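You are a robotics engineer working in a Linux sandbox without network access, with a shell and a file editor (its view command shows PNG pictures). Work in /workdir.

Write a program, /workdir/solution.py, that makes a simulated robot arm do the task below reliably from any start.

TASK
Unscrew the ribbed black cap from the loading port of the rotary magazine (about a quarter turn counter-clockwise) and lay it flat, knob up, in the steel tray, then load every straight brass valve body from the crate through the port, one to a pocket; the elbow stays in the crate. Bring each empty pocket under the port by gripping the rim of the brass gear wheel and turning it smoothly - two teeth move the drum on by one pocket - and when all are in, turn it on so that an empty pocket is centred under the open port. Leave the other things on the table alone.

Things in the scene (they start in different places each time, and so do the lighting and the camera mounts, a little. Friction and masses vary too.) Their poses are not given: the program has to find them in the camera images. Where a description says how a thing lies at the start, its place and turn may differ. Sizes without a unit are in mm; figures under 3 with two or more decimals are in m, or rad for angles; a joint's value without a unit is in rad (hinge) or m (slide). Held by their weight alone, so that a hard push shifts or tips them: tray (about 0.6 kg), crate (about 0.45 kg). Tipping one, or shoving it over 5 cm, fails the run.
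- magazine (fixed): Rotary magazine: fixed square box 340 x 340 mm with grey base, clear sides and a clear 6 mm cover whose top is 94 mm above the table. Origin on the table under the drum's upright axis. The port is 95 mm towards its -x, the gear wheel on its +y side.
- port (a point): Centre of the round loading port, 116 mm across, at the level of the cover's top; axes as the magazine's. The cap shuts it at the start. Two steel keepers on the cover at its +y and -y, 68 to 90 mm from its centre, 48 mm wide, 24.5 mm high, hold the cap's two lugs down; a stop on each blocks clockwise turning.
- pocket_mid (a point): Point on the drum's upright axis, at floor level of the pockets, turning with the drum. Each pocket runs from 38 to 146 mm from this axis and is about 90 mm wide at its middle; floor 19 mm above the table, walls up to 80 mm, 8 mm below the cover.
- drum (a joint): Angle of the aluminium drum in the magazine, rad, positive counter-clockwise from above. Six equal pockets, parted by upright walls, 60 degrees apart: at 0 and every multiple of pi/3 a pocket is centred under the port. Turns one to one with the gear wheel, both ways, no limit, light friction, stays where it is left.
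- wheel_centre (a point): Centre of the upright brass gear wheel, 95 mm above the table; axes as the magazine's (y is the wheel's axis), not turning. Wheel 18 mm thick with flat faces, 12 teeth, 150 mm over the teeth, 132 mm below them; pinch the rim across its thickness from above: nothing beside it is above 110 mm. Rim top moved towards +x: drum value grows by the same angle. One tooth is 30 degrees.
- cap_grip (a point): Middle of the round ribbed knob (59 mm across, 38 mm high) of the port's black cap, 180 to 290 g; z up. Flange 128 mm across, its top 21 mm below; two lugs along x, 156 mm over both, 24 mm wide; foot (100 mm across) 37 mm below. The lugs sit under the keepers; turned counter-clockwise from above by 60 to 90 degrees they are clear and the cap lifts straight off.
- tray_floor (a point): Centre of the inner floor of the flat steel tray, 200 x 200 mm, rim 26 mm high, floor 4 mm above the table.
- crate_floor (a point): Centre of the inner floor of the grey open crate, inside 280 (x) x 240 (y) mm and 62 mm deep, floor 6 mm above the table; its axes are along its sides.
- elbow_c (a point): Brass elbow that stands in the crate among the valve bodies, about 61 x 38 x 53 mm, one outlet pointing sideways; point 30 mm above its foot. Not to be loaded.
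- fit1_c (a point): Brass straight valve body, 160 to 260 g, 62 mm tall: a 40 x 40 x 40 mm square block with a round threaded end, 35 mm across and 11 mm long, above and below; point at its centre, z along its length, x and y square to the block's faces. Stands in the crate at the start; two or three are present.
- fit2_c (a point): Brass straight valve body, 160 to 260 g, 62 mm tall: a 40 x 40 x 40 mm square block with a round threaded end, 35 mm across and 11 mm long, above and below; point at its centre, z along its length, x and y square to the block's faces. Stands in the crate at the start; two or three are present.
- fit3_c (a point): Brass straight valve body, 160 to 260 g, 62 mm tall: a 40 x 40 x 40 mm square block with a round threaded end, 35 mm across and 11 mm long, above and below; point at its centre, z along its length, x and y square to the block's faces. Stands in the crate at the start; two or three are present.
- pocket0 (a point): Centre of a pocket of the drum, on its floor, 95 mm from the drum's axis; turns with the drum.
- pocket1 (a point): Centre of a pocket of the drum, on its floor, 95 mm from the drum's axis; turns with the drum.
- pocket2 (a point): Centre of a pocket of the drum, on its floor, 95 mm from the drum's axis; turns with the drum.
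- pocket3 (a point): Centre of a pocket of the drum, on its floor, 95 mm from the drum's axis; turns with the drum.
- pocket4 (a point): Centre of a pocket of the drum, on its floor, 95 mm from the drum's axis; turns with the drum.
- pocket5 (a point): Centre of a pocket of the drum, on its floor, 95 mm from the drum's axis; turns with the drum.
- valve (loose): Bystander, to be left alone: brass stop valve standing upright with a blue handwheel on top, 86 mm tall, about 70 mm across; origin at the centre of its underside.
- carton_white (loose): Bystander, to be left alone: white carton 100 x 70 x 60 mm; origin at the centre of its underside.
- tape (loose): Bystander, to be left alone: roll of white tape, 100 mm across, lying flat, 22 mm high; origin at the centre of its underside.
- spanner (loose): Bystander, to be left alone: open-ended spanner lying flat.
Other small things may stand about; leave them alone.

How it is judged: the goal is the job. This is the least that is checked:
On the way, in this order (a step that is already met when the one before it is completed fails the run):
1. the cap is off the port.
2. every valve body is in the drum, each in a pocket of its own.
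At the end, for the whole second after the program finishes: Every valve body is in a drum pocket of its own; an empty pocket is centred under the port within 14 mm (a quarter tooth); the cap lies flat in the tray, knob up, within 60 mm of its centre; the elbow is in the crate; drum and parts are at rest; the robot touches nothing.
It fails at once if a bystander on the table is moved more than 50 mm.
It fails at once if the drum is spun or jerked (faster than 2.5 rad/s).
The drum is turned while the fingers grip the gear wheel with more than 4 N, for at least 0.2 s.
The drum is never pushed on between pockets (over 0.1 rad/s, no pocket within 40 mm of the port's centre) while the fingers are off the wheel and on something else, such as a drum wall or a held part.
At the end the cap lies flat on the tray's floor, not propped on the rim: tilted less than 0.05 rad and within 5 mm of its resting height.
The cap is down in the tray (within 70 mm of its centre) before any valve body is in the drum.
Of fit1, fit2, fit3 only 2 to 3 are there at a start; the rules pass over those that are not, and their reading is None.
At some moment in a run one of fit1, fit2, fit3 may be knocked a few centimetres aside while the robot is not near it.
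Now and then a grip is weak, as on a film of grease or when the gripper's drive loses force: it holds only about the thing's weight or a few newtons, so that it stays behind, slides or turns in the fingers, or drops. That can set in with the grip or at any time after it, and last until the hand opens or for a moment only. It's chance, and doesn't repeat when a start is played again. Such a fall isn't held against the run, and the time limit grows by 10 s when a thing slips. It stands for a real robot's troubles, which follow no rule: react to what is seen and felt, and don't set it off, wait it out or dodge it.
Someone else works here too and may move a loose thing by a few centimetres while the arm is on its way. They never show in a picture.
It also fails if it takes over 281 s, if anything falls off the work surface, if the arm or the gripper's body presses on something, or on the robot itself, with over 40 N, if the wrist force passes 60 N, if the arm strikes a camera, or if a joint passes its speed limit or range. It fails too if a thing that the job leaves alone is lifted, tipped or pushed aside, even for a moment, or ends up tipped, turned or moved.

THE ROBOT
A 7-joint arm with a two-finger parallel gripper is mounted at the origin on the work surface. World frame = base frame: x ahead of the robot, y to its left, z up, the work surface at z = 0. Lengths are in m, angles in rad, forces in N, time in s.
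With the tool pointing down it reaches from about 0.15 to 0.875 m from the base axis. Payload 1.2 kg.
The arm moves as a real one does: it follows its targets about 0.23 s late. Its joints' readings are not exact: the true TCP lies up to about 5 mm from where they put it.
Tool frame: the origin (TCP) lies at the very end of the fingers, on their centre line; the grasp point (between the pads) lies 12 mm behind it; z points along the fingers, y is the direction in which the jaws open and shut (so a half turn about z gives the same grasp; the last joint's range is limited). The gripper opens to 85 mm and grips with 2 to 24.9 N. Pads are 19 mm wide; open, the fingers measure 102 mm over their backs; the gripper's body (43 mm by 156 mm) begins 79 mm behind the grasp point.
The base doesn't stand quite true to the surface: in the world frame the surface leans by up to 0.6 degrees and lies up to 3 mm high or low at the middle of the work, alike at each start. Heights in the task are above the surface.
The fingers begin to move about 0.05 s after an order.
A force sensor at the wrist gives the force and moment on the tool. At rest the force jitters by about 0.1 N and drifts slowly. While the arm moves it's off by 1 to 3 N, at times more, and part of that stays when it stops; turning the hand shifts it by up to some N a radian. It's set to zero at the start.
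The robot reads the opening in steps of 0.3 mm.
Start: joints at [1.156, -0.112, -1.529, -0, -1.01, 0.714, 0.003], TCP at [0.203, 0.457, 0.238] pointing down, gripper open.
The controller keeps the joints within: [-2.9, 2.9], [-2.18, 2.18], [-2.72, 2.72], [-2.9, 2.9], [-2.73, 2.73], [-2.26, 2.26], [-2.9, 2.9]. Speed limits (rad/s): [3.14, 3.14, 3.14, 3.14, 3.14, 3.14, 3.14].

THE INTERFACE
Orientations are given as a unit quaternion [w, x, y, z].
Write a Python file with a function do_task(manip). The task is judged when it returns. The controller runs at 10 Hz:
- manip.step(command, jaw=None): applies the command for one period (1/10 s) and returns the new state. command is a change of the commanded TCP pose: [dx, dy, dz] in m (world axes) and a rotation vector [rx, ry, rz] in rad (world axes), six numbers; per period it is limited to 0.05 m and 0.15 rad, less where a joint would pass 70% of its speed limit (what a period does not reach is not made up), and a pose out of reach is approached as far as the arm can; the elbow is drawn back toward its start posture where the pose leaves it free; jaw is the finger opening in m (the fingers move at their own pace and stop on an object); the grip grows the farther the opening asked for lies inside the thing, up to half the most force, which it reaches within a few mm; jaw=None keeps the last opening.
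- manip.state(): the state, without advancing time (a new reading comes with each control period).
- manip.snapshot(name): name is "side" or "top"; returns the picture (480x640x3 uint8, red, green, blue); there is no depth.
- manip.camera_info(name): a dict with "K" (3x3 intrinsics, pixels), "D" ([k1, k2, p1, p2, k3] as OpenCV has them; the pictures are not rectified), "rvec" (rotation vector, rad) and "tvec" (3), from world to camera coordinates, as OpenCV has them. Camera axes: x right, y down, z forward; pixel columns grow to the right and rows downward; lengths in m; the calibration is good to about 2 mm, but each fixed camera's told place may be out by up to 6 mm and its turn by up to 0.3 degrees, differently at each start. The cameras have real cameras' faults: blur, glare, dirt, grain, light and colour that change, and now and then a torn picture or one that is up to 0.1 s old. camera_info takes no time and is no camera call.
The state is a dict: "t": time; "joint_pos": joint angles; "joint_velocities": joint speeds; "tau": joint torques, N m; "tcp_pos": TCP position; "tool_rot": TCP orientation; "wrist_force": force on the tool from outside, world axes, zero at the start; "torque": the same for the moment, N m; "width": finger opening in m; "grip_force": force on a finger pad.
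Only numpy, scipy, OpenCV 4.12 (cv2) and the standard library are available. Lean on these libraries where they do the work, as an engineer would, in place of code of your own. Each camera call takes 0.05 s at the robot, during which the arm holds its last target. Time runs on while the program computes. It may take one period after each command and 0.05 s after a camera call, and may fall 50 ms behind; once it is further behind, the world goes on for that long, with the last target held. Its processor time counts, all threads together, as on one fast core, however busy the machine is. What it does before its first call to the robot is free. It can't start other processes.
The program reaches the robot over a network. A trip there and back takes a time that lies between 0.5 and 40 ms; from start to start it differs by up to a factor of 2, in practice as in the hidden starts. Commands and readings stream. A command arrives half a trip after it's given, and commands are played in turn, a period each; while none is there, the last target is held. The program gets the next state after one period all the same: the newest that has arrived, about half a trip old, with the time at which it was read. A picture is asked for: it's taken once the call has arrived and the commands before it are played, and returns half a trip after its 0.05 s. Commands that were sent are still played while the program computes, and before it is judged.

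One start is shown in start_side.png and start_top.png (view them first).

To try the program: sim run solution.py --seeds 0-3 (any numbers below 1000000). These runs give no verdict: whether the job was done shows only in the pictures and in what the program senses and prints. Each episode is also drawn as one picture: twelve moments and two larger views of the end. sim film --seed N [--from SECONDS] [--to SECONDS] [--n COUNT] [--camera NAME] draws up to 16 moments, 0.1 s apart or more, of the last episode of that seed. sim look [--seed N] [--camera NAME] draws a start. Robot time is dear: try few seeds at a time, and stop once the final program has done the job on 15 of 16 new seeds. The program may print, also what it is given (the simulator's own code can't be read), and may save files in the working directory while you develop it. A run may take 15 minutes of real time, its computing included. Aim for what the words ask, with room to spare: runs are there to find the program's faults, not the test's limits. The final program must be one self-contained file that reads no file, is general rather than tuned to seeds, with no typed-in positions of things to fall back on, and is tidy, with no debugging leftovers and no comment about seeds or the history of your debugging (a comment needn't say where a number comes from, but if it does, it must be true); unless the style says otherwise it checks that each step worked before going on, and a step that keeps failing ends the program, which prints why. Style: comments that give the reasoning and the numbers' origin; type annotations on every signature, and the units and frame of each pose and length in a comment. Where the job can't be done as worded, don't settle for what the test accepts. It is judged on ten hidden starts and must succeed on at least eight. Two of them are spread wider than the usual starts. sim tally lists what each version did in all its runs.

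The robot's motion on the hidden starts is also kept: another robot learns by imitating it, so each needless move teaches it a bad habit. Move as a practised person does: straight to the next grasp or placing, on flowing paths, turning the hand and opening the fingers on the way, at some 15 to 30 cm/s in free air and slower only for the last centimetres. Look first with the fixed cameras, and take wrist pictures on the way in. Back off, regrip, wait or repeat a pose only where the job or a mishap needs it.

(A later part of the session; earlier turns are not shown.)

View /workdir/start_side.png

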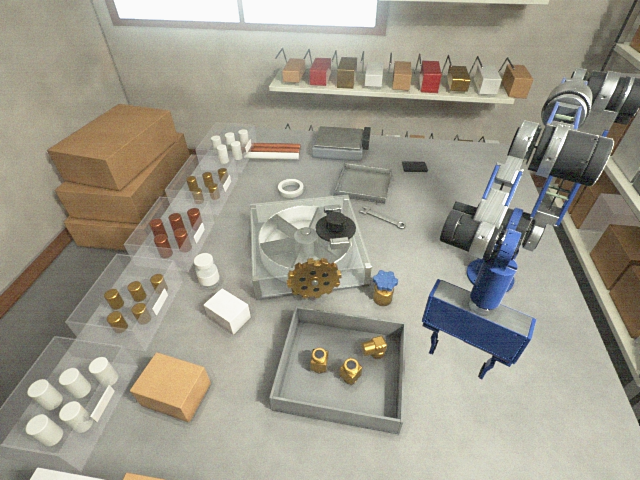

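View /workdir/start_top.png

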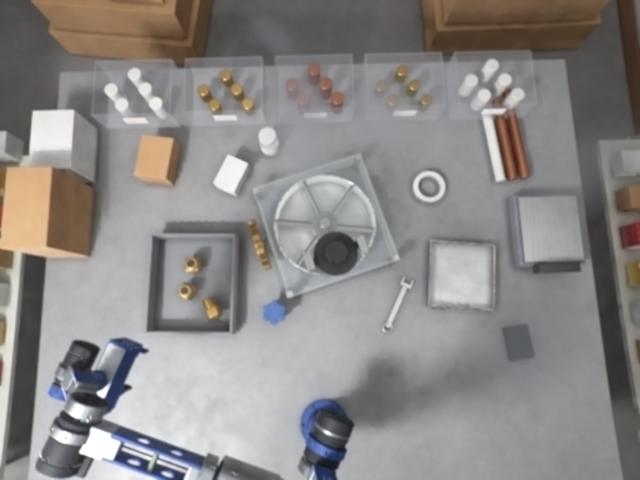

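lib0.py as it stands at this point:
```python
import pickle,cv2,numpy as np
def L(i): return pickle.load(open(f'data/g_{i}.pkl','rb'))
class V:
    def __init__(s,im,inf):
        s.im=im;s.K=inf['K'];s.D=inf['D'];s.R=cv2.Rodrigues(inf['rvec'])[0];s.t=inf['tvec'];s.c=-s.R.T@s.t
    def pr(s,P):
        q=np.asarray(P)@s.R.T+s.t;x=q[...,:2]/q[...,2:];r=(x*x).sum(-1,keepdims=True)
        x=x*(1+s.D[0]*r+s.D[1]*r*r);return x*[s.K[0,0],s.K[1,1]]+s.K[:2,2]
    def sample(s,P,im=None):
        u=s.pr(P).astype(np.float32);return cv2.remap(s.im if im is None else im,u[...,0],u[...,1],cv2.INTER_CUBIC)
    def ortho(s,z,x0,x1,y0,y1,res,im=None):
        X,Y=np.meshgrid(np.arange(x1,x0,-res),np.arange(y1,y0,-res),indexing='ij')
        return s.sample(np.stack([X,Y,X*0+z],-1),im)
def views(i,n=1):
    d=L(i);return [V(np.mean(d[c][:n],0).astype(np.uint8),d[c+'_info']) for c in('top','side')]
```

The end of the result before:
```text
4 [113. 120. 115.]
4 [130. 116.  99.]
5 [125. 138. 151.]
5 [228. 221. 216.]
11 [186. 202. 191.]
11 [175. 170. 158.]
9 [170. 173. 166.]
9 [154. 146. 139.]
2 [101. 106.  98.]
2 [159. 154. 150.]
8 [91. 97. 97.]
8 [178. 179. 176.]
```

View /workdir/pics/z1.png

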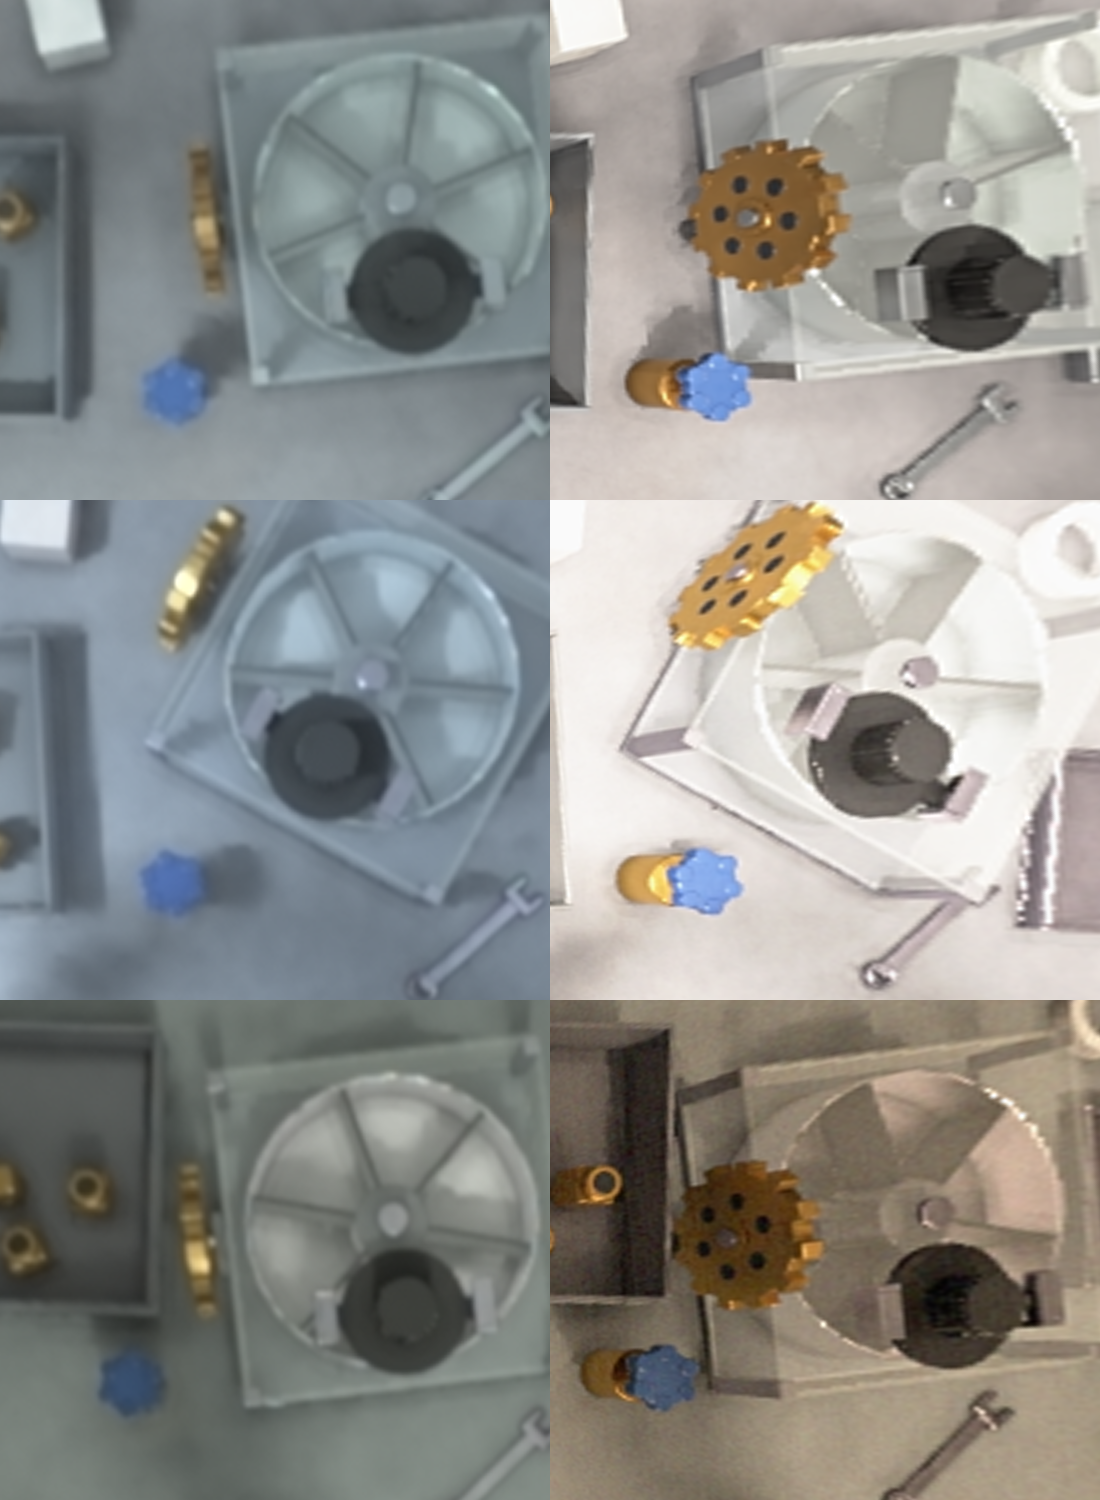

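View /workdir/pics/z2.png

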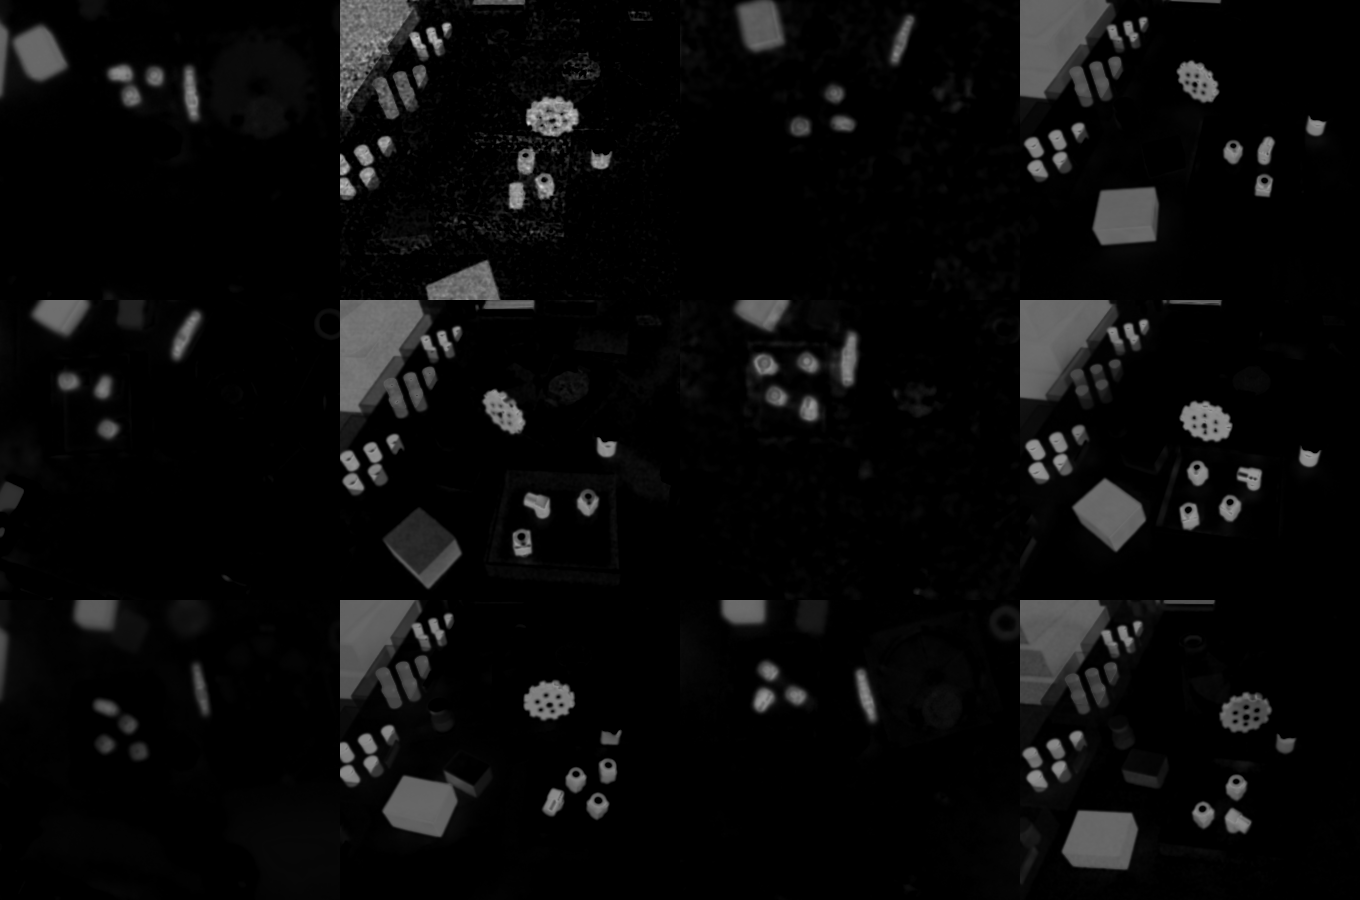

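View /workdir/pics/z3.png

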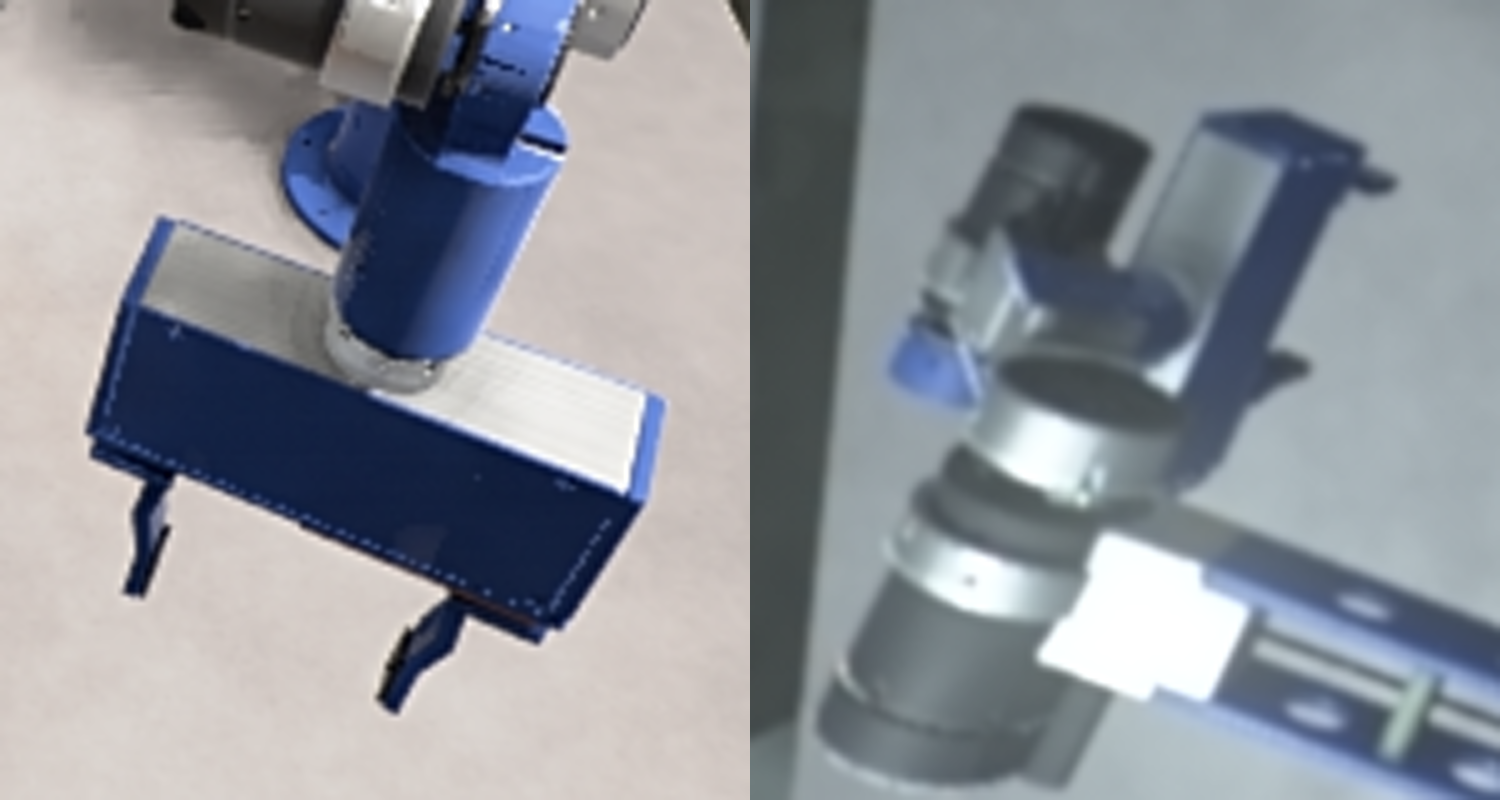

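```bash
cd /workdir; cat > t2.py <<'E'
from lib0 import *
from scipy.optimize import minimize
def smp(v,img,P):
    u=v.pr(P).astype(np.float32);sh=u.shape[:-1];u=u.reshape(1,-1,2)
    from scipy.ndimage import map_coordinates
    return map_coordinates(img,[u[0,:,1],u[0,:,0]],order=1).reshape(sh)
def prep(v):
    im=v.im.astype(np.float32)
    w=np.median(v.ortho(0,0.2,0.75,-0.5,0.5,0.01).reshape(-1,3),0)
    im=cv2.GaussianBlur(im,(0,0),0.7)/w
    v.b=np.clip((np.minimum(im[...,0],im[...,1]*1.25)-im[...,2])/(im[...,0]+0.15),0,1)
    v.b=np.clip(v.b/np.percentile(v.b,99.5),0,1)
    v.g=np.log(im.mean(-1)+0.1)
a=np.linspace(0,2*np.pi,90,endpoint=False);U=np.stack([np.cos(a),np.sin(a),0*a],-1)
def nm(f,x,st):
    x=np.array(x,float);r=minimize(lambda p:-f(p),x,method='Nelder-Mead',options=dict(initial_simplex=np.vstack([x,x+np.diag(st)]),xatol=1e-5,fatol=1e-6));return r.x,-r.fun
res=[];pics=[]
for i in range(16):
    vs=views(i,4);[prep(v) for v in vs]
    k=np.hypot(*np.mgrid[-20:21,-20:21])*0.004
    ker=((k>0.066)&(k<0.076))/((k>0.066)&(k<0.076)).sum()-((k<0.062)&(k>0.05))/((k<0.062)&(k>0.05)).sum()
    s=np.minimum(*[cv2.filter2D(v.ortho(0.1,0.2,0.8,-0.4,0.4,0.004,v.g),-1,ker) for v in vs])
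    r,c=np.unravel_index(s.argmax(),s.shape);c0=np.array([0.8-r*.004,0.4-c*.004])
    cs=[]
    for v in vs:
        f=lambda p:np.clip(smp(v,v.g,np.r_[p[:2],0.1]+U*(p[2]+.002))-smp(v,v.g,np.r_[p[:2],0.1]+U*(p[2]-.002)),0,1).mean()
        p,sc=nm(f,np.r_[c0,0.064],[.003,.003,.001]);cs.append(p)
    # drum ring in top
    v=vs[0]
    def fr(c,yaw):
        R=np.array([[np.cos(yaw),-np.sin(yaw),0],[np.sin(yaw),np.cos(yaw),0],[0,0,1]]);return R
    W=np.stack([np.cos(a),0*a,np.sin(a)],-1)
    ys=np.arange(-1,1,0.01)
    sc=[sum(smp(v,v.b,np.r_[c[:2],0.095]+(W*0.055+[0.095,0.2,0])@fr(c,y).T).mean() for v,c in zip(vs,cs)) for y in ys];yaw=ys[np.argmax(sc)]
    # top: hub
    hub=np.r_[cs[0][:2],0.08]+fr(0,yaw)@[0.095,0,0]
    Ur=U[np.cos(a-yaw)>-0.6]
    f=lambda p:(smp(v,v.g,np.r_[p[:2],0.08]+Ur*p[2])-.5*smp(v,v.g,np.r_[p[:2],0.08]+Ur*(p[2]+.005))-.5*smp(v,v.g,np.r_[p[:2],0.08]+Ur*(p[2]-.005))).mean()
    f=lambda p:(smp(v,v.g,np.r_[p[:2],0.1]+U*(p[2]-.003))-smp(v,v.g,np.r_[p[:2],0.1]+U*(p[2]+.003))).mean()
    h,_=nm(f,np.r_[hub[:2],0.016],[.003,.003,.001])
    yaw=np.arctan2(h[1]-cs[0][1],h[0]-cs[0][0]);R=fr(0,yaw)
    w0=np.r_[cs[0][:2],0.095]+R@[0.095,0.2,0]
    def ft(p):
        c=w0+R@[p[0],p[1],0];t=np.linspace(-.06,.06,21)[:,None]*R[:,0];e=np.array([-.005,0,.005])[:,None]*R[:,1]
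        return (smp(v,v.b,c+t+R[:,1]*.005)+smp(v,v.b,c+t-R[:,1]*.005)).mean()+sum((smp(v,v.b,c+s*R[:,0]*.066+e)-smp(v,v.b,c+s*R[:,0]*.08+e)).mean() for s in(1,-1))*.5
    pt,_=nm(ft,[0,0],[.004,.004])
    # spokes
    ths=np.radians(np.arange(-30,30,.25));rr=np.linspace(.05,.135,18)
    def spoke(th):
        an=yaw+np.pi/6+th+np.arange(6)*np.pi/3;d=np.stack([np.cos(an),np.sin(an),0*an],-1);n=np.stack([-d[:,1],d[:,0],0*an],-1)
        P=np.r_[cs[0][:2],0.08]+R@[0.095,0,0]+rr[:,None,None]*d
        return np.clip(.5*smp(v,v.g,P+n*.006)+.5*smp(v,v.g,P-n*.006)-smp(v,v.g,P),-.1,.1).mean()
    th=ths[np.argmax([spoke(t) for t in ths])]
    v=vs[1];w1=np.r_[cs[1][:2],0.095]+R@[0.095,0.209,0]
    def fs(p):
        c=w1+R@[p[0],p[1],0];an=p[2]+np.arange(6)*np.pi/3;H=c+np.stack([np.sin(an),0*an,np.cos(an)],-1)@R.T*p[3]
        ring=(W[::8]@R.T)[:,None]
        return smp(v,v.b,H+ring*.011).mean()-smp(v,v.b,H+ring*.004).mean()
    g=[(fs([x,y,t,.035]),x,y,t) for x in np.arange(-.009,.01,.003) for y in np.arange(-.012,.013,.004) for t in np.arange(-.52,.52,.13)]
    ps,sc=nm(fs,np.r_[max(g)[1:],.035],[.002,.002,.05,.002])
    row=np.r_[c0*1e3,np.degrees(yaw),(cs[1][:2]-cs[0][:2])*1e3,cs[0][2]*1e3,cs[1][2]*1e3,np.hypot(*(h[:2]-cs[0][:2]))*1e3,pt*1e3,ps[:2]*1e3,ps[3]*1e3,np.degrees(th),(np.degrees(ps[2]-th)+30)%60-30,sc]
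    res.append(row)
np.set_printoptions(precision=1,suppress=True,linewidth=200)
print('capx capy yaw | side-top dx dy | r r | hubdist | wheel top dx dy | wheel side dx dy | holeR drum holes-drum sc');print(np.array(res));print(np.mean(res,0));print(np.std(res,0))
E
python3 t2.py
```

```text
capx capy yaw | side-top dx dy | r r | hubdist | wheel top dx dy | wheel side dx dy | holeR drum holes-drum sc
[[ 460.  -116.     7.1    3.1   -7.    62.6   63.6   92.9    1.8   -4.5    2.1   -8.1   36.1   14.5  -29.6    0.6]
 [ 456.    32.    -2.7   -6.9    5.8   63.3   64.    92.6    5.7    1.2    2.4   -8.7   35.9   22.8  -29.2    0.5]
 [ 508.   -36.    -1.8    1.5    8.7   63.5   63.9   92.6    7.4   -3.8    6.2  -11.9   36.3   24.2  -28.2    0.4]
 [ 536.  -104.    26.3   -0.3    0.2   63.2   64.6   96.3    2.7   -7.2    2.4   -4.8   35.8  -26.8  -29.7    0.4]
 [ 440.  -100.     6.1    6.2    5.6   62.4   63.6   93.     0.6   -1.1   -3.6   -5.8   36.4  -16.   -28.9    0.3]
 [ 492.   -28.   -28.8    1.8    2.6   63.3   64.1   92.     3.5    0.9    3.    -6.6   36.4   24.    29.9    0.2]
 [ 528.    -8.    12.8    2.3    3.2   62.5   63.9   92.2    1.7   -0.1    1.6   -4.9   36.3  -29.    29.5    0.5]
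 [ 504.  -156.     8.     3.9    4.3   63.    64.5   95.8   -2.2   -6.4   -0.3   -6.5   36.    20.8   29.9    0.5]
 [ 468.  -136.    16.    -2.3   -6.1   62.8   64.4   93.5    0.1   -3.3   -3.5   -2.8   36.    29.8   29.5    0.5]
 [ 508.  -144.   -22.5   -4.7    2.9   62.9   60.8   93.2    3.3   -2.3   -3.5    2.8   36.1   17.8  -29.8    0.4]
 [ 484.   -92.     1.3    0.1    9.4   62.3   63.7   92.6    3.9   -3.3    0.8   -6.9   36.3   18.2  -29.5    0.5]
 [ 472.  -132.    10.4   12.8   -3.3   63.4   64.    92.7   -2.7   -3.    -3.1   -3.8   36.4  -15.5   29.2    0.5]
 [ 488.    28.    18.9   30.    -2.1   62.8   57.3   94.    -2.2    2.1    0.8   -1.4   35.1  -20.8   26.9    0.2]
 [ 452.   -88.    -0.8   -7.1   -2.7   63.4   64.1   94.9    2.5   -1.7    1.7   -7.2   36.2   15.   -29.3    0.5]
 [ 524.   -68.     5.7    5.4   -4.1   64.2   64.4   94.1    0.9    0.1   -0.9   -5.8   36.3   25.2   29.2    0.5]
 [ 496.  -148.    -6.7   -2.9   -8.    67.5   58.9   95.8    4.9   -1.3    4.3    4.9   36.1   18.2  -29.3    0.4]]
[488.5 -81.    3.1   2.7   0.6  63.3  63.1  93.6   2.   -2.1   0.6  -4.8  36.1   7.7  -3.7   0.4]
[27.9 59.7 13.7  8.6  5.4  1.2  2.1  1.3  2.8  2.6  2.8  4.1  0.3 20.3 29.   0.1]
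```

```bash
cd /workdir; mkdir -p src; cat > src/a_head.py <<'E'
"""Load the brass valve bodies into the rotary magazine.

Order of work: look, unscrew the cap and lay it in the tray, then turn an empty pocket under
the port and load a body, once per body, and last turn an empty pocket under the port.

Units are m, rad, N and s. Points are in the world frame (x ahead, y left, z up from the
table) unless a comment names another frame. A yaw is counter-clockwise from world x.
Dimensions come from the task sheet unless marked "measured" (read off the camera pictures).
"""
from __future__ import annotations

from dataclasses import dataclass, replace
from itertools import product
from typing import Any, Callable, Sequence

import cv2
import numpy as np
from scipy.optimize import minimize
from scipy.spatial.transform import Rotation

Array = np.ndarray
cv2.setNumThreads(1)  # all threads' time is charged, so more of them gain nothing

UP = np.array([0.0, 0.0, 1.0])
PITCH = np.pi / 3  # rad from one pocket to the next

# Magazine, m. Its frame: origin on the table under the drum's axis, the port towards -x.
MAG_HALF = 0.170
COVER_Z = 0.094
KEEPER_Z = COVER_Z + 0.0245
PORT = np.array([-0.095, 0.0, 0.0])
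PORT_R = 0.058
POCKET_Z = 0.019
DRUM_WALL_Z = 0.080
DRUM_R = 0.146
WHEEL = np.array([0.0, 0.198, 0.095])  # centre; y is measured
WHEEL_R = 0.075
WHEEL_THICK = 0.018
HOLE_R = 0.036  # measured: six dark holes, 30 degrees either side of the top at drum angle 0

# Cap, m; heights from the underside of its foot.
KNOB_D = 0.059
KNOB_MID = 0.037
KNOB_TOP = 0.056
FLANGE_R = 0.064
FLANGE_TOP = 0.016
LUG_R = 0.078
CAP_SEAT_Z = 0.085  # measured: the foot's height above the table while the cap is in the port

# Tray and crate, m: half sizes to the middle of the rim, heights above the table.
TRAY_HALF = np.array([0.102, 0.102])
TRAY_FLOOR_Z, TRAY_RIM_Z = 0.004, 0.026
CRATE_HALF = np.array([0.143, 0.123])
CRATE_FLOOR_Z, CRATE_RIM_Z = 0.006, 0.068

# Valve body, m.
BLOCK = 0.040
BODY_LEN = 0.062
END_R = 0.0175
BORE_R = 0.011  # measured

# The part of the table that is searched: (x from, x to, y from, y to), m; the arm's reach.
WORK_AREA = (0.10, 0.85, -0.70, 0.70)


class Failure(Exception):
    """A step that cannot be completed; the message says why."""


def rot_z(yaw: float) -> Array:
    """Rotation matrix for a turn by yaw (rad) about z."""
    c, s = np.cos(yaw), np.sin(yaw)
    return np.array([[c, -s, 0.0], [s, c, 0.0], [0.0, 0.0, 1.0]])


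def wrap(angle: Any, period: float = 2 * np.pi) -> Any:
    """The equivalent of angle (rad) within half a period of zero."""
    return (angle + period / 2) % period - period / 2


def at_height(point: Array, z: float) -> Array:
    """The point (m) above or below `point` at height z."""
    return np.array([point[0], point[1], z])


def flat_distance(a: Array, b: Array) -> float:
    """Horizontal distance (m) between two points."""
    return float(np.hypot(a[0] - b[0], a[1] - b[1]))


def circle(count: int, start: float = 0.0) -> Array:
    """count unit vectors round the xy plane, the first at angle start (rad)."""
    a = start + np.arange(count) * 2 * np.pi / count
    return np.stack([np.cos(a), np.sin(a), np.zeros(count)], -1)


def climb(score: Callable[[Array], float], start: Sequence[float], steps: Sequence[float],
          budget: int = 120) -> tuple[Array, float]:
    """The local maximum of score near start, and its value; steps set each parameter's scale."""
    origin, scale = np.array(start, float), np.array(steps, float)
    simplex = np.vstack([np.zeros(len(origin)), np.eye(len(origin))])
    found = minimize(lambda p: -score(origin + p * scale), simplex[0], method="Nelder-Mead",
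                     options={"initial_simplex": simplex, "xatol": 0.05, "fatol": np.inf,
                              "maxfev": budget})
    return origin + found.x * scale, -float(found.fun)


def shifts(reach: float, step: float) -> Array:
    """A square grid of horizontal offsets (m), shape (n, 3), out to +-reach."""
    line = np.arange(-reach, reach + step / 2, step)
    return np.array([(x, y, 0.0) for x, y in product(line, line)])


@dataclass
class Frame:
    """An upright frame: origin (m, world) and yaw (rad)."""
    origin: Array
    yaw: float

    def to_world(self, local: Any) -> Array:
        return self.origin + np.asarray(local) @ rot_z(self.yaw).T

    def to_local(self, world: Any) -> Array:
        return (np.asarray(world) - self.origin) @ rot_z(self.yaw)

    def covers(self, point: Array, half: Any) -> bool:
        """Whether point (m, world) is over the rectangle of half sizes `half` (m)."""
        return bool(np.all(np.abs(self.to_local(point)[:2]) < half))


E
cat > src/b_vision.py <<'E'
# --------------------------------------------------------------------------- pictures

class Camera:
    """A fixed camera. `shift` (m, world) is how far from their agreed place it sees things."""

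    def __init__(self, name: str, info: dict[str, Any]) -> None:
        self.name = name
        self.K, self.D = np.asarray(info["K"], float), np.asarray(info["D"], float)
        self.R = Rotation.from_rotvec(np.ravel(info["rvec"])).as_matrix()
        self.t = np.ravel(info["tvec"]).astype(float)
        self.shift = np.zeros(3)

    @property
    def centre(self) -> Array:
        """The lens's place (m, world)."""
        return -self.R.T @ self.t - self.shift

    def pixels(self, points: Array) -> Array:
        """Pixels (..., 2) of world points (..., 3); cv2.projectPoints, less its slow Jacobian."""
        q = (points + self.shift) @ self.R.T + self.t
        x, y = q[..., 0] / q[..., 2], q[..., 1] / q[..., 2]
        k1, k2, p1, p2, k3 = self.D
        r2 = x * x + y * y
        gain = 1 + r2 * (k1 + r2 * (k2 + r2 * k3))
        u = x * gain + 2 * p1 * x * y + p2 * (r2 + 2 * x * x)
        v = y * gain + 2 * p2 * x * y + p1 * (r2 + 2 * y * y)
        return np.stack([u * self.K[0, 0] + self.K[0, 2], v * self.K[1, 1] + self.K[1, 2]], -1)

    def sample(self, image: Array, points: Array) -> Array:
        """The image's values where it shows the world points (..., 3)."""
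        uv = self.pixels(points).astype(np.float32)
        rows = uv.reshape(len(uv) if uv.ndim > 2 else 1, -1, 2)
        values = cv2.remap(image, rows, None, cv2.INTER_LINEAR, borderMode=cv2.BORDER_REPLICATE)
        return values.reshape(points.shape[:-1] + image.shape[2:])


def plan_grid(area: Sequence[float], z: float, step: float) -> Array:
    """World points (rows along x, columns along y) over area (x0, x1, y0, y1) at height z (m)."""
    x, y = np.meshgrid(np.arange(area[0], area[1], step), np.arange(area[2], area[3], step),
                       indexing="ij")
    return np.stack([x, y, np.full_like(x, z)], -1)


def around(point: Array, reach: float) -> tuple[float, float, float, float]:
    """The square area (x0, x1, y0, y1), m, out to reach from point."""
    return point[0] - reach, point[0] + reach, point[1] - reach, point[1] + reach


class View:
    """One picture as two maps that hardly depend on the light: log brightness and brassiness."""

    def __init__(self, camera: Camera, picture: Array) -> None:
        self.camera = camera
        image = cv2.GaussianBlur(picture.astype(np.float32), (0, 0), 0.7)
        # Most of the table is bare and grey, so its median is the colour of the light.
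        table = camera.sample(image, plan_grid(WORK_AREA, 0.0, 0.03)).reshape(-1, 3)
        red, green, blue = (channel / max(float(level), 1.0) for channel, level
                            in zip(cv2.split(image), np.median(table, 0)))
        self.light_map = cv2.log((red + green + blue) / 3 + 0.1)
        # Brass has much less blue than red and green. The scale is set by the yellowest pixels,
        # since glare washes all colours out; the small constant keeps dark grain from counting.
        yellow = (np.minimum(red, 1.25 * green) - blue) / (red + 0.15)
        full = max(float(np.percentile(yellow[::3, ::3], 99.0)), 0.1)
        self.brass_map = np.clip(yellow / full * 1.5 - 0.2, 0.0, 1.0)

    def light(self, points: Array) -> Array:
        return self.camera.sample(self.light_map, points)

    def brass(self, points: Array) -> Array:
        return self.camera.sample(self.brass_map, points)


# --------------------------------------------------------------------------- the magazine

RIM = circle(60)
WHEEL_PLANE = np.array([[0.0, 0.0, 1.0], [1.0, 0.0, 0.0], [0.0, 0.0, 0.0]])  # angle 0 is the top


def flange_score(view: View, centres: Array) -> Array:
    """How well the cap's dark flange fits with its top face's centre at each of centres (m)."""
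    c = centres[..., None, :]
    step = view.light(c + RIM * (FLANGE_R + 0.003)) - view.light(c + RIM * (FLANGE_R - 0.003))
    # Capping each point's vote lets the whole outline outweigh a few strong edges.
    return np.clip(step, -0.1, 0.3).mean(-1) / 0.3


def wheel_face_score(view: View, magazine: Frame, offsets: Array, drum: float) -> Array:
    """Fit of the wheel's six holes at drum angle `drum` (rad), for each world offset (m)."""
    holes = WHEEL + [0.0, WHEEL_THICK / 2, 0.0] + circle(6, drum + PITCH / 2) @ WHEEL_PLANE * HOLE_R
    ring = circle(8) @ WHEEL_PLANE
    inside, outside = (view.brass(offsets[..., None, None, :]
                                  + magazine.to_world(holes[:, None] + ring * radius))
                       for radius in (0.004, 0.012))  # the holes are 16 mm across (measured)
    return (outside - inside).mean((-1, -2))


def wheel_edge_score(view: View, magazine: Frame, offsets: Array) -> Array:
    """Fit of the wheel seen edge-on from above, for each world offset (m)."""
    rim = WHEEL + circle(36)[np.r_[-8:9]] @ WHEEL_PLANE * 0.066
    axis = np.array([0.0, 1.0, 0.0])
    middle = np.linspace(-0.06, 0.06, 17)[:, None] * [1.0, 0.0, 0.0] + WHEEL
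    inside = np.vstack([rim, middle + 0.005 * axis, middle - 0.005 * axis])
    tips = WHEEL + np.array([[s * 0.083, y, 0.0] for s in (-1, 1) for y in (-0.005, 0.0, 0.005)])
    on, off = (view.brass(offsets[..., None, :] + magazine.to_world(p)).mean(-1)
               for p in (inside, tips))
    return on - 0.3 * off


def drum_wall_score(view: View, magazine: Frame, offsets: Array, drum: float) -> Array:
    """Fit of the drum's walls, thin dark lines from above, for each world offset (m)."""
    along = circle(6, drum + PITCH / 2)
    across = np.cross(UP, along) * 0.007
    lines = np.linspace(0.05, 0.135, 10)[:, None, None] * along + DRUM_WALL_Z * UP
    left, on, right = (view.light(offsets[..., None, None, :] + magazine.to_world(lines + k * across))
                       for k in (-1, 0, 1))
    return np.clip((left + right) / 2 - on, -0.1, 0.1).mean((-1, -2)) / 0.1


def find_magazine(top: View, side: View) -> tuple[Frame, float]:
    """The magazine's frame and the drum angle (rad, modulo a pitch), with the cap still on.

    Each camera's told pose is some mm out, so the model is placed in each picture separately.
    The mean is taken as the truth, and each camera keeps its difference from it as its shift.
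    """
    flange_z = CAP_SEAT_Z + FLANGE_TOP
    # Coarse: dark discs of the flange's size in the top view that have the wheel beside them.
    step = 0.004
    grid = plan_grid(WORK_AREA, flange_z, step)
    radius = np.hypot(*np.mgrid[-20:21, -20:21]) * step
    outer, inner = abs(radius - FLANGE_R - 0.007) < 0.005, abs(radius - FLANGE_R + 0.008) < 0.006
    kernel = (outer / outer.sum() - inner / inner.sum()).astype(np.float32)
    darkness = np.minimum(*(cv2.filter2D(v.light(grid), -1, kernel) for v in (top, side)))
    peaks = np.argwhere(darkness == cv2.dilate(darkness, np.ones((15, 15))))
    peaks = sorted(peaks, key=lambda p: -darkness[tuple(p)])[:4]
    yaws = np.arange(-np.pi, np.pi, 0.03)
    disc = WHEEL - PORT + circle(12) @ WHEEL_PLANE * 0.055
    discs = np.array([disc @ rot_z(yaw).T for yaw in yaws])
    guesses = []
    for peak in peaks:
        port = at_height(grid[tuple(peak)], 0.0)
        brass = sum(v.brass(port + discs).mean(-1) for v in (top, side))
        guesses.append((brass.max() * darkness[tuple(peak)], port, yaws[brass.argmax()]))
    _, port, yaw = max(guesses, key=lambda guess: guess[0])

    def frame(turn: float) -> Frame:
        return Frame(port - rot_z(turn) @ PORT, turn)

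    def top_score(turn: float, offsets: Array) -> Array:
        return (flange_score(top, port + flange_z * UP + offsets)
                + wheel_edge_score(top, frame(turn), offsets))

    def side_score(turn: float, offsets: Array, angle: float) -> Array:
        return (flange_score(side, port + flange_z * UP + offsets)
                + wheel_face_score(side, frame(turn), offsets, angle))

    near = shifts(0.018, 0.003)
    turns = yaw + np.arange(-0.09, 0.1, 0.03)
    table = np.array([top_score(turn, near) for turn in turns])
    i, j = np.unravel_index(table.argmax(), table.shape)
    yaw, top_shift = turns[i], near[j]
    angles = np.arange(0.0, PITCH, PITCH / 10)
    table = np.array([side_score(yaw, near, angle) for angle in angles])
    i, j = np.unravel_index(table.argmax(), table.shape)
    drum, side_shift = angles[i], near[j]

    def both(p: Array) -> float:
        seen_top, seen_side = np.append(p[2:4], 0.0), np.append(p[4:6], 0.0)
        return float(top_score(p[0], seen_top) + side_score(p[0], seen_side, p[1])
                     + drum_wall_score(top, frame(p[0]), seen_top, p[1]))

    best, fit = climb(both, [yaw, drum, *top_shift[:2], *side_shift[:2]],
                      [0.02, 0.05] + [0.002] * 4, 400)
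    if fit < 1.6:
        raise Failure("the magazine with its cap and gear wheel is not to be seen")
    mean = np.append(best[2:4] + best[4:6], 0.0) / 2
    top.camera.shift += np.append(best[2:4], 0.0) - mean
    side.camera.shift += np.append(best[4:6], 0.0) - mean
    find_magazine.fit = fit  #DBG
    return Frame(frame(best[0]).origin + mean, float(best[0])), float(wrap(best[1], PITCH))


def read_drum(side: View, magazine: Frame, expected: float) -> float | None:
    """The drum angle (rad) nearest `expected`, from the wheel's holes; None if they are hidden."""
    angles = expected + np.arange(-PITCH / 2, PITCH / 2, PITCH / 15)
    start = max(angles, key=lambda a: wheel_face_score(side, magazine, np.zeros(3), a))
    best, fit = climb(lambda p: wheel_face_score(side, magazine, np.append(p[1:], 0.0), p[0]),
                      [start, 0.0, 0.0], [0.04, 0.001, 0.001], 50)
    read_drum.fit = fit  #DBG
    return float(expected + wrap(best[0] - expected, PITCH)) if fit > 0.25 else None


# --------------------------------------------------------------------------- tray and crate

def rim_score(views: Sequence[View], box: Frame, half: Array, z: float) -> float:
    """Contrast across the four sides of a rectangular rim (half sizes in m) at height z (m)."""
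    along = np.linspace(-0.9, 0.9, 16)[:, None, None]
    across = np.array([-0.005, 0.0, 0.005])[None, :, None]
    sides = []
    for axis, sign in product((0, 1), (-1, 1)):
        out, run = np.eye(3)[axis] * sign, np.eye(3)[1 - axis]
        sides.append(out * (half[axis] + across) + run * half[1 - axis] * along + z * UP)
    points = box.to_world(np.array(sides))
    total = 0.0
    for view in views:
        steps = np.clip(np.diff(view.light(points), axis=-1), -0.2, 0.2)
        total += float(np.sqrt(np.abs(steps.mean(1)).sum(-1)).mean())
    return total / len(views)


def find_rim(views: Sequence[View], half: Array, z: float, area: Sequence[float],
             yaws: Array, allowed: Callable[[Array], bool]) -> tuple[Frame, float]:
    """The best rectangular rim (half sizes, height z, m) with an allowed centre in area."""
    step = 0.005
    centre = np.array([area[0] + area[1], area[2] + area[3], 0.0]) / 2
    reach = max(area[1] - area[0], area[3] - area[2]) * 0.6 + half.max()
    local = plan_grid(around(np.zeros(3), reach), z, step)
    span = np.round(half / step).astype(int)
    plans = [view.light(local + centre) for view in views]
    middle = (reach / step, reach / step)
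    guesses = []
    for yaw in yaws:
        # Turn the plan so that the rim would lie along its rows and columns; a long straight
        # edge then survives averaging along its length, and all four must be there.
        turn = cv2.getRotationMatrix2D(middle, -np.degrees(yaw), 1.0)
        score = np.zeros(local.shape[:2], np.float32)
        for plan in plans:
            turned = cv2.warpAffine(plan, turn, plan.shape, borderMode=cv2.BORDER_REPLICATE)
            sides = []
            for axis in (0, 1):
                slope = np.clip(cv2.Sobel(turned, -1, axis, 1 - axis, ksize=1), -0.2, 0.2)
                length = 2 * span[1 - axis] - 3
                edge = np.abs(cv2.blur(slope, (1, length) if axis else (length, 1)))
                edge = cv2.blur(edge, (3, 1) if axis else (1, 3))
                sides += [np.roll(edge, sign * span[axis], axis) for sign in (-1, 1)]
            score += np.sqrt(np.sqrt(sides[0] * sides[1] * sides[2] * sides[3]))
        peaks = np.argwhere(score == cv2.dilate(score, np.ones((9, 9))))
        for peak in peaks[np.argsort(-score[tuple(peaks.T)])[:12]]:
            place = at_height(Frame(centre, yaw).to_world(local[tuple(peak)]), 0.0)
            if area[0] < place[0] < area[1] and area[2] < place[1] < area[3] and allowed(place):
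                guesses.append((score[tuple(peak)], place[0], place[1], yaw))
                break
    if not guesses:
        return Frame(centre, 0.0), 0.0
    best, fit = climb(lambda p: rim_score(views, Frame(at_height(p, 0.0), p[2]), half, z),
                      max(guesses)[1:], [0.003, 0.003, 0.03], 60)
    return Frame(at_height(best, 0.0), float(best[2])), fit


E
cat > build.sh <<'E'
cat src/[a-z]_*.py > dev.py
grep -v '#DBG' dev.py > solution.py
E
sh build.sh
cat > t3.py <<'E'
from dev import *
import pickle,time,sys
def L(i): return pickle.load(open(f'data/g_{i}.pkl','rb'))
np.set_printoptions(precision=1,suppress=True,linewidth=200)
tiles=[]
def draw(im,cam,P,col=(0,255,0),closed=True):
    cv2.polylines(im,[np.round((cam.pixels(P)*2+.5)*16).astype(np.int32)],closed,col,1,cv2.LINE_AA,4)
for i in range(16):
  d=L(i)
  for k in (0,1):
    vs=[View(Camera(c,d[c+'_info']),d[c][k]) for c in('top','side')]
    t=time.time();m,dr=find_magazine(*vs);t1=time.time()
    rd=read_drum(vs[1],m,dr);t2=time.time()
    tray,ts=find_rim(vs,TRAY_HALF,TRAY_RIM_Z,(0.2,0.75,-0.6,0.6),np.arange(-np.pi/4,np.pi/4,0.07),lambda p:flat_distance(p,m.origin)>0.26);t3=time.time()
    cr,cs=find_rim(vs,CRATE_HALF,CRATE_RIM_Z,(0.2,0.75,-0.6,0.6),np.arange(-np.pi/2,np.pi/2,0.07),lambda p:flat_distance(p,m.origin)>0.26);t4=time.time()
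    print(i,m.origin[:2]*1e3,np.degrees([m.yaw,dr,rd]),vs[0].camera.shift[:2]*1e3,'%.2f %.2f'%(find_magazine.fit,read_drum.fit),tray.origin[:2]*1e3,'%.2f %.2f'%(tray.yaw,ts),cr.origin[:2]*1e3,'%.2f %.2f'%(cr.yaw,cs),np.diff([t,t1,t2,t3,t4])*1e3)
  ims=[]
  for v in vs:
    im=cv2.resize(d[v.camera.name][k],None,fx=2,fy=2,interpolation=cv2.INTER_CUBIC);c=v.camera
    sq=np.array([[1,1,0],[1,-1,0],[-1,-1,0],[-1,1,0.]])
    draw(im,c,m.to_world(sq*.17+UP*.094));draw(im,c,m.to_world(PORT+RIM*.064+UP*.101));draw(im,c,m.to_world(WHEEL+[0,.009,0]+RIM@WHEEL_PLANE*.066))
    draw(im,c,tray.to_world(sq*np.r_[TRAY_HALF,0]+UP*.026));draw(im,c,cr.to_world(sq*np.r_[CRATE_HALF,0]+UP*.068))
    ims.append(im[280:680,220:1060] if c.name=='top' else im[300:900,400:850][::1])
  tiles.append(ims)
cv2.imwrite('pics/z1.png',np.vstack([np.hstack([tiles[i+j][0] for j in range(2)]) for i in (0,2,6,10,14)])[...,::-1])
cv2.imwrite('pics/z2.png',np.vstack([np.hstack([tiles[j][1] for j in r]) for r in ((0,2,4,5),(9,11,12,15))])[...,::-1])
E
python3 t3.py
```

View /workdir/pics/z1.png

View /workdir/pics/z2.png

```text
0 [ 554.5 -106.7] [ 6.3 15.3 15.6] [-2.   5.8] 3.99 0.79 [ 477.5 -410.7] 0.11 0.36 [483.  364.2] -0.01 0.53 [616.4  37.8 367.  690.5]
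0 [ 554.4 -106.7] [ 6.3 15.2 15.7] [-1.9  5.8] 3.98 0.78 [ 477.2 -410.9] 0.11 0.36 [483.  364.2] -0.01 0.53 [564.5  33.6 337.6 682.4]
1 [545.7  27.4] [-3.8 23.8 24. ] [ 3.8 -0.2] 3.73 0.64 [ 410.8 -349.5] 0.19 0.41 [450.4 430.5] -0.05 0.50 [507.6  38.1 356.2 663.9]
1 [545.8  27.8] [-3.8 24.  24.2] [ 4.  -0.2] 3.73 0.64 [ 411.  -349.5] 0.19 0.41 [450.4 430.4] -0.05 0.50 [488.5  32.  349.1 603.3]
2 [603.5 -47.7] [-3.6 26.8 26.9] [-1.1 -2.1] 3.70 0.46 [ 422.1 -344.6] -0.02 0.41 [528.9 341.2] 0.02 0.56 [446.3  34.9 321.1 564.2]
2 [603.6 -47.8] [-3.5 26.7 27.4] [-1.1 -1.9] 3.67 0.46 [ 421.6 -348.4] -0.01 0.41 [529.1 341.4] 0.02 0.56 [386.9  24.7 275.6 606.4]
3 [620.3 -60.3] [ 25.6 -25.8 -26.3] [-0.4 -0.9] 3.62 0.46 [ 561.9 -467.1] 0.07 0.44 [404.3 327. ] 0.07 0.55 [538.1  24.1 331.7 560.6]
3 [620.  -60.5] [ 25.4 -25.7 -26.1] [-0.1 -0.7] 3.61 0.46 [ 563.5 -467. ] 0.06 0.44 [404.3 327.2] 0.07 0.55 [361.6  32.4 294.  550.9]
4 [535.9 -91.6] [  6.8 -16.9 -17.3] [-3.1 -1.7] 3.68 0.45 [ 572.6 -444.4] -0.01 0.41 [585.2 278.5] -0.02 0.43 [440.2  22.9 326.1 608.2]
4 [535.6 -91. ] [  6.9 -16.7 -15.8] [-3.  -1.9] 3.60 0.37 [ 565.8 -444.2] -0.02 0.42 [585.3 278.5] -0.02 0.43 [353.   25.8 276.2 571.4]
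AttributeError: 'float' object has no attribute 'degrees'

The above exception was the direct cause of the following exception:

Traceback (most recent call last):
  File "/workdir/t3.py", line 16, in <module>
    print(i,m.origin[:2]*1e3,np.degrees([m.yaw,dr,rd]),vs[0].camera.shift[:2]*1e3,'%.2f %.2f'%(find_magazine.fit,read_drum.fit),tray.origin[:2]*1e3,'%.2f %.2f'%(tray.yaw,ts),cr.origin[:2]*1e3,'%.2f %.2f'%(cr.yaw,cs),np.diff([t,t1,t2,t3,t4])*1e3)
                             ~~~~~~~~~~^^^^^^^^^^^^^^^
TypeError: loop of ufunc does not support argument 0 of type float which has no callable degrees method
```

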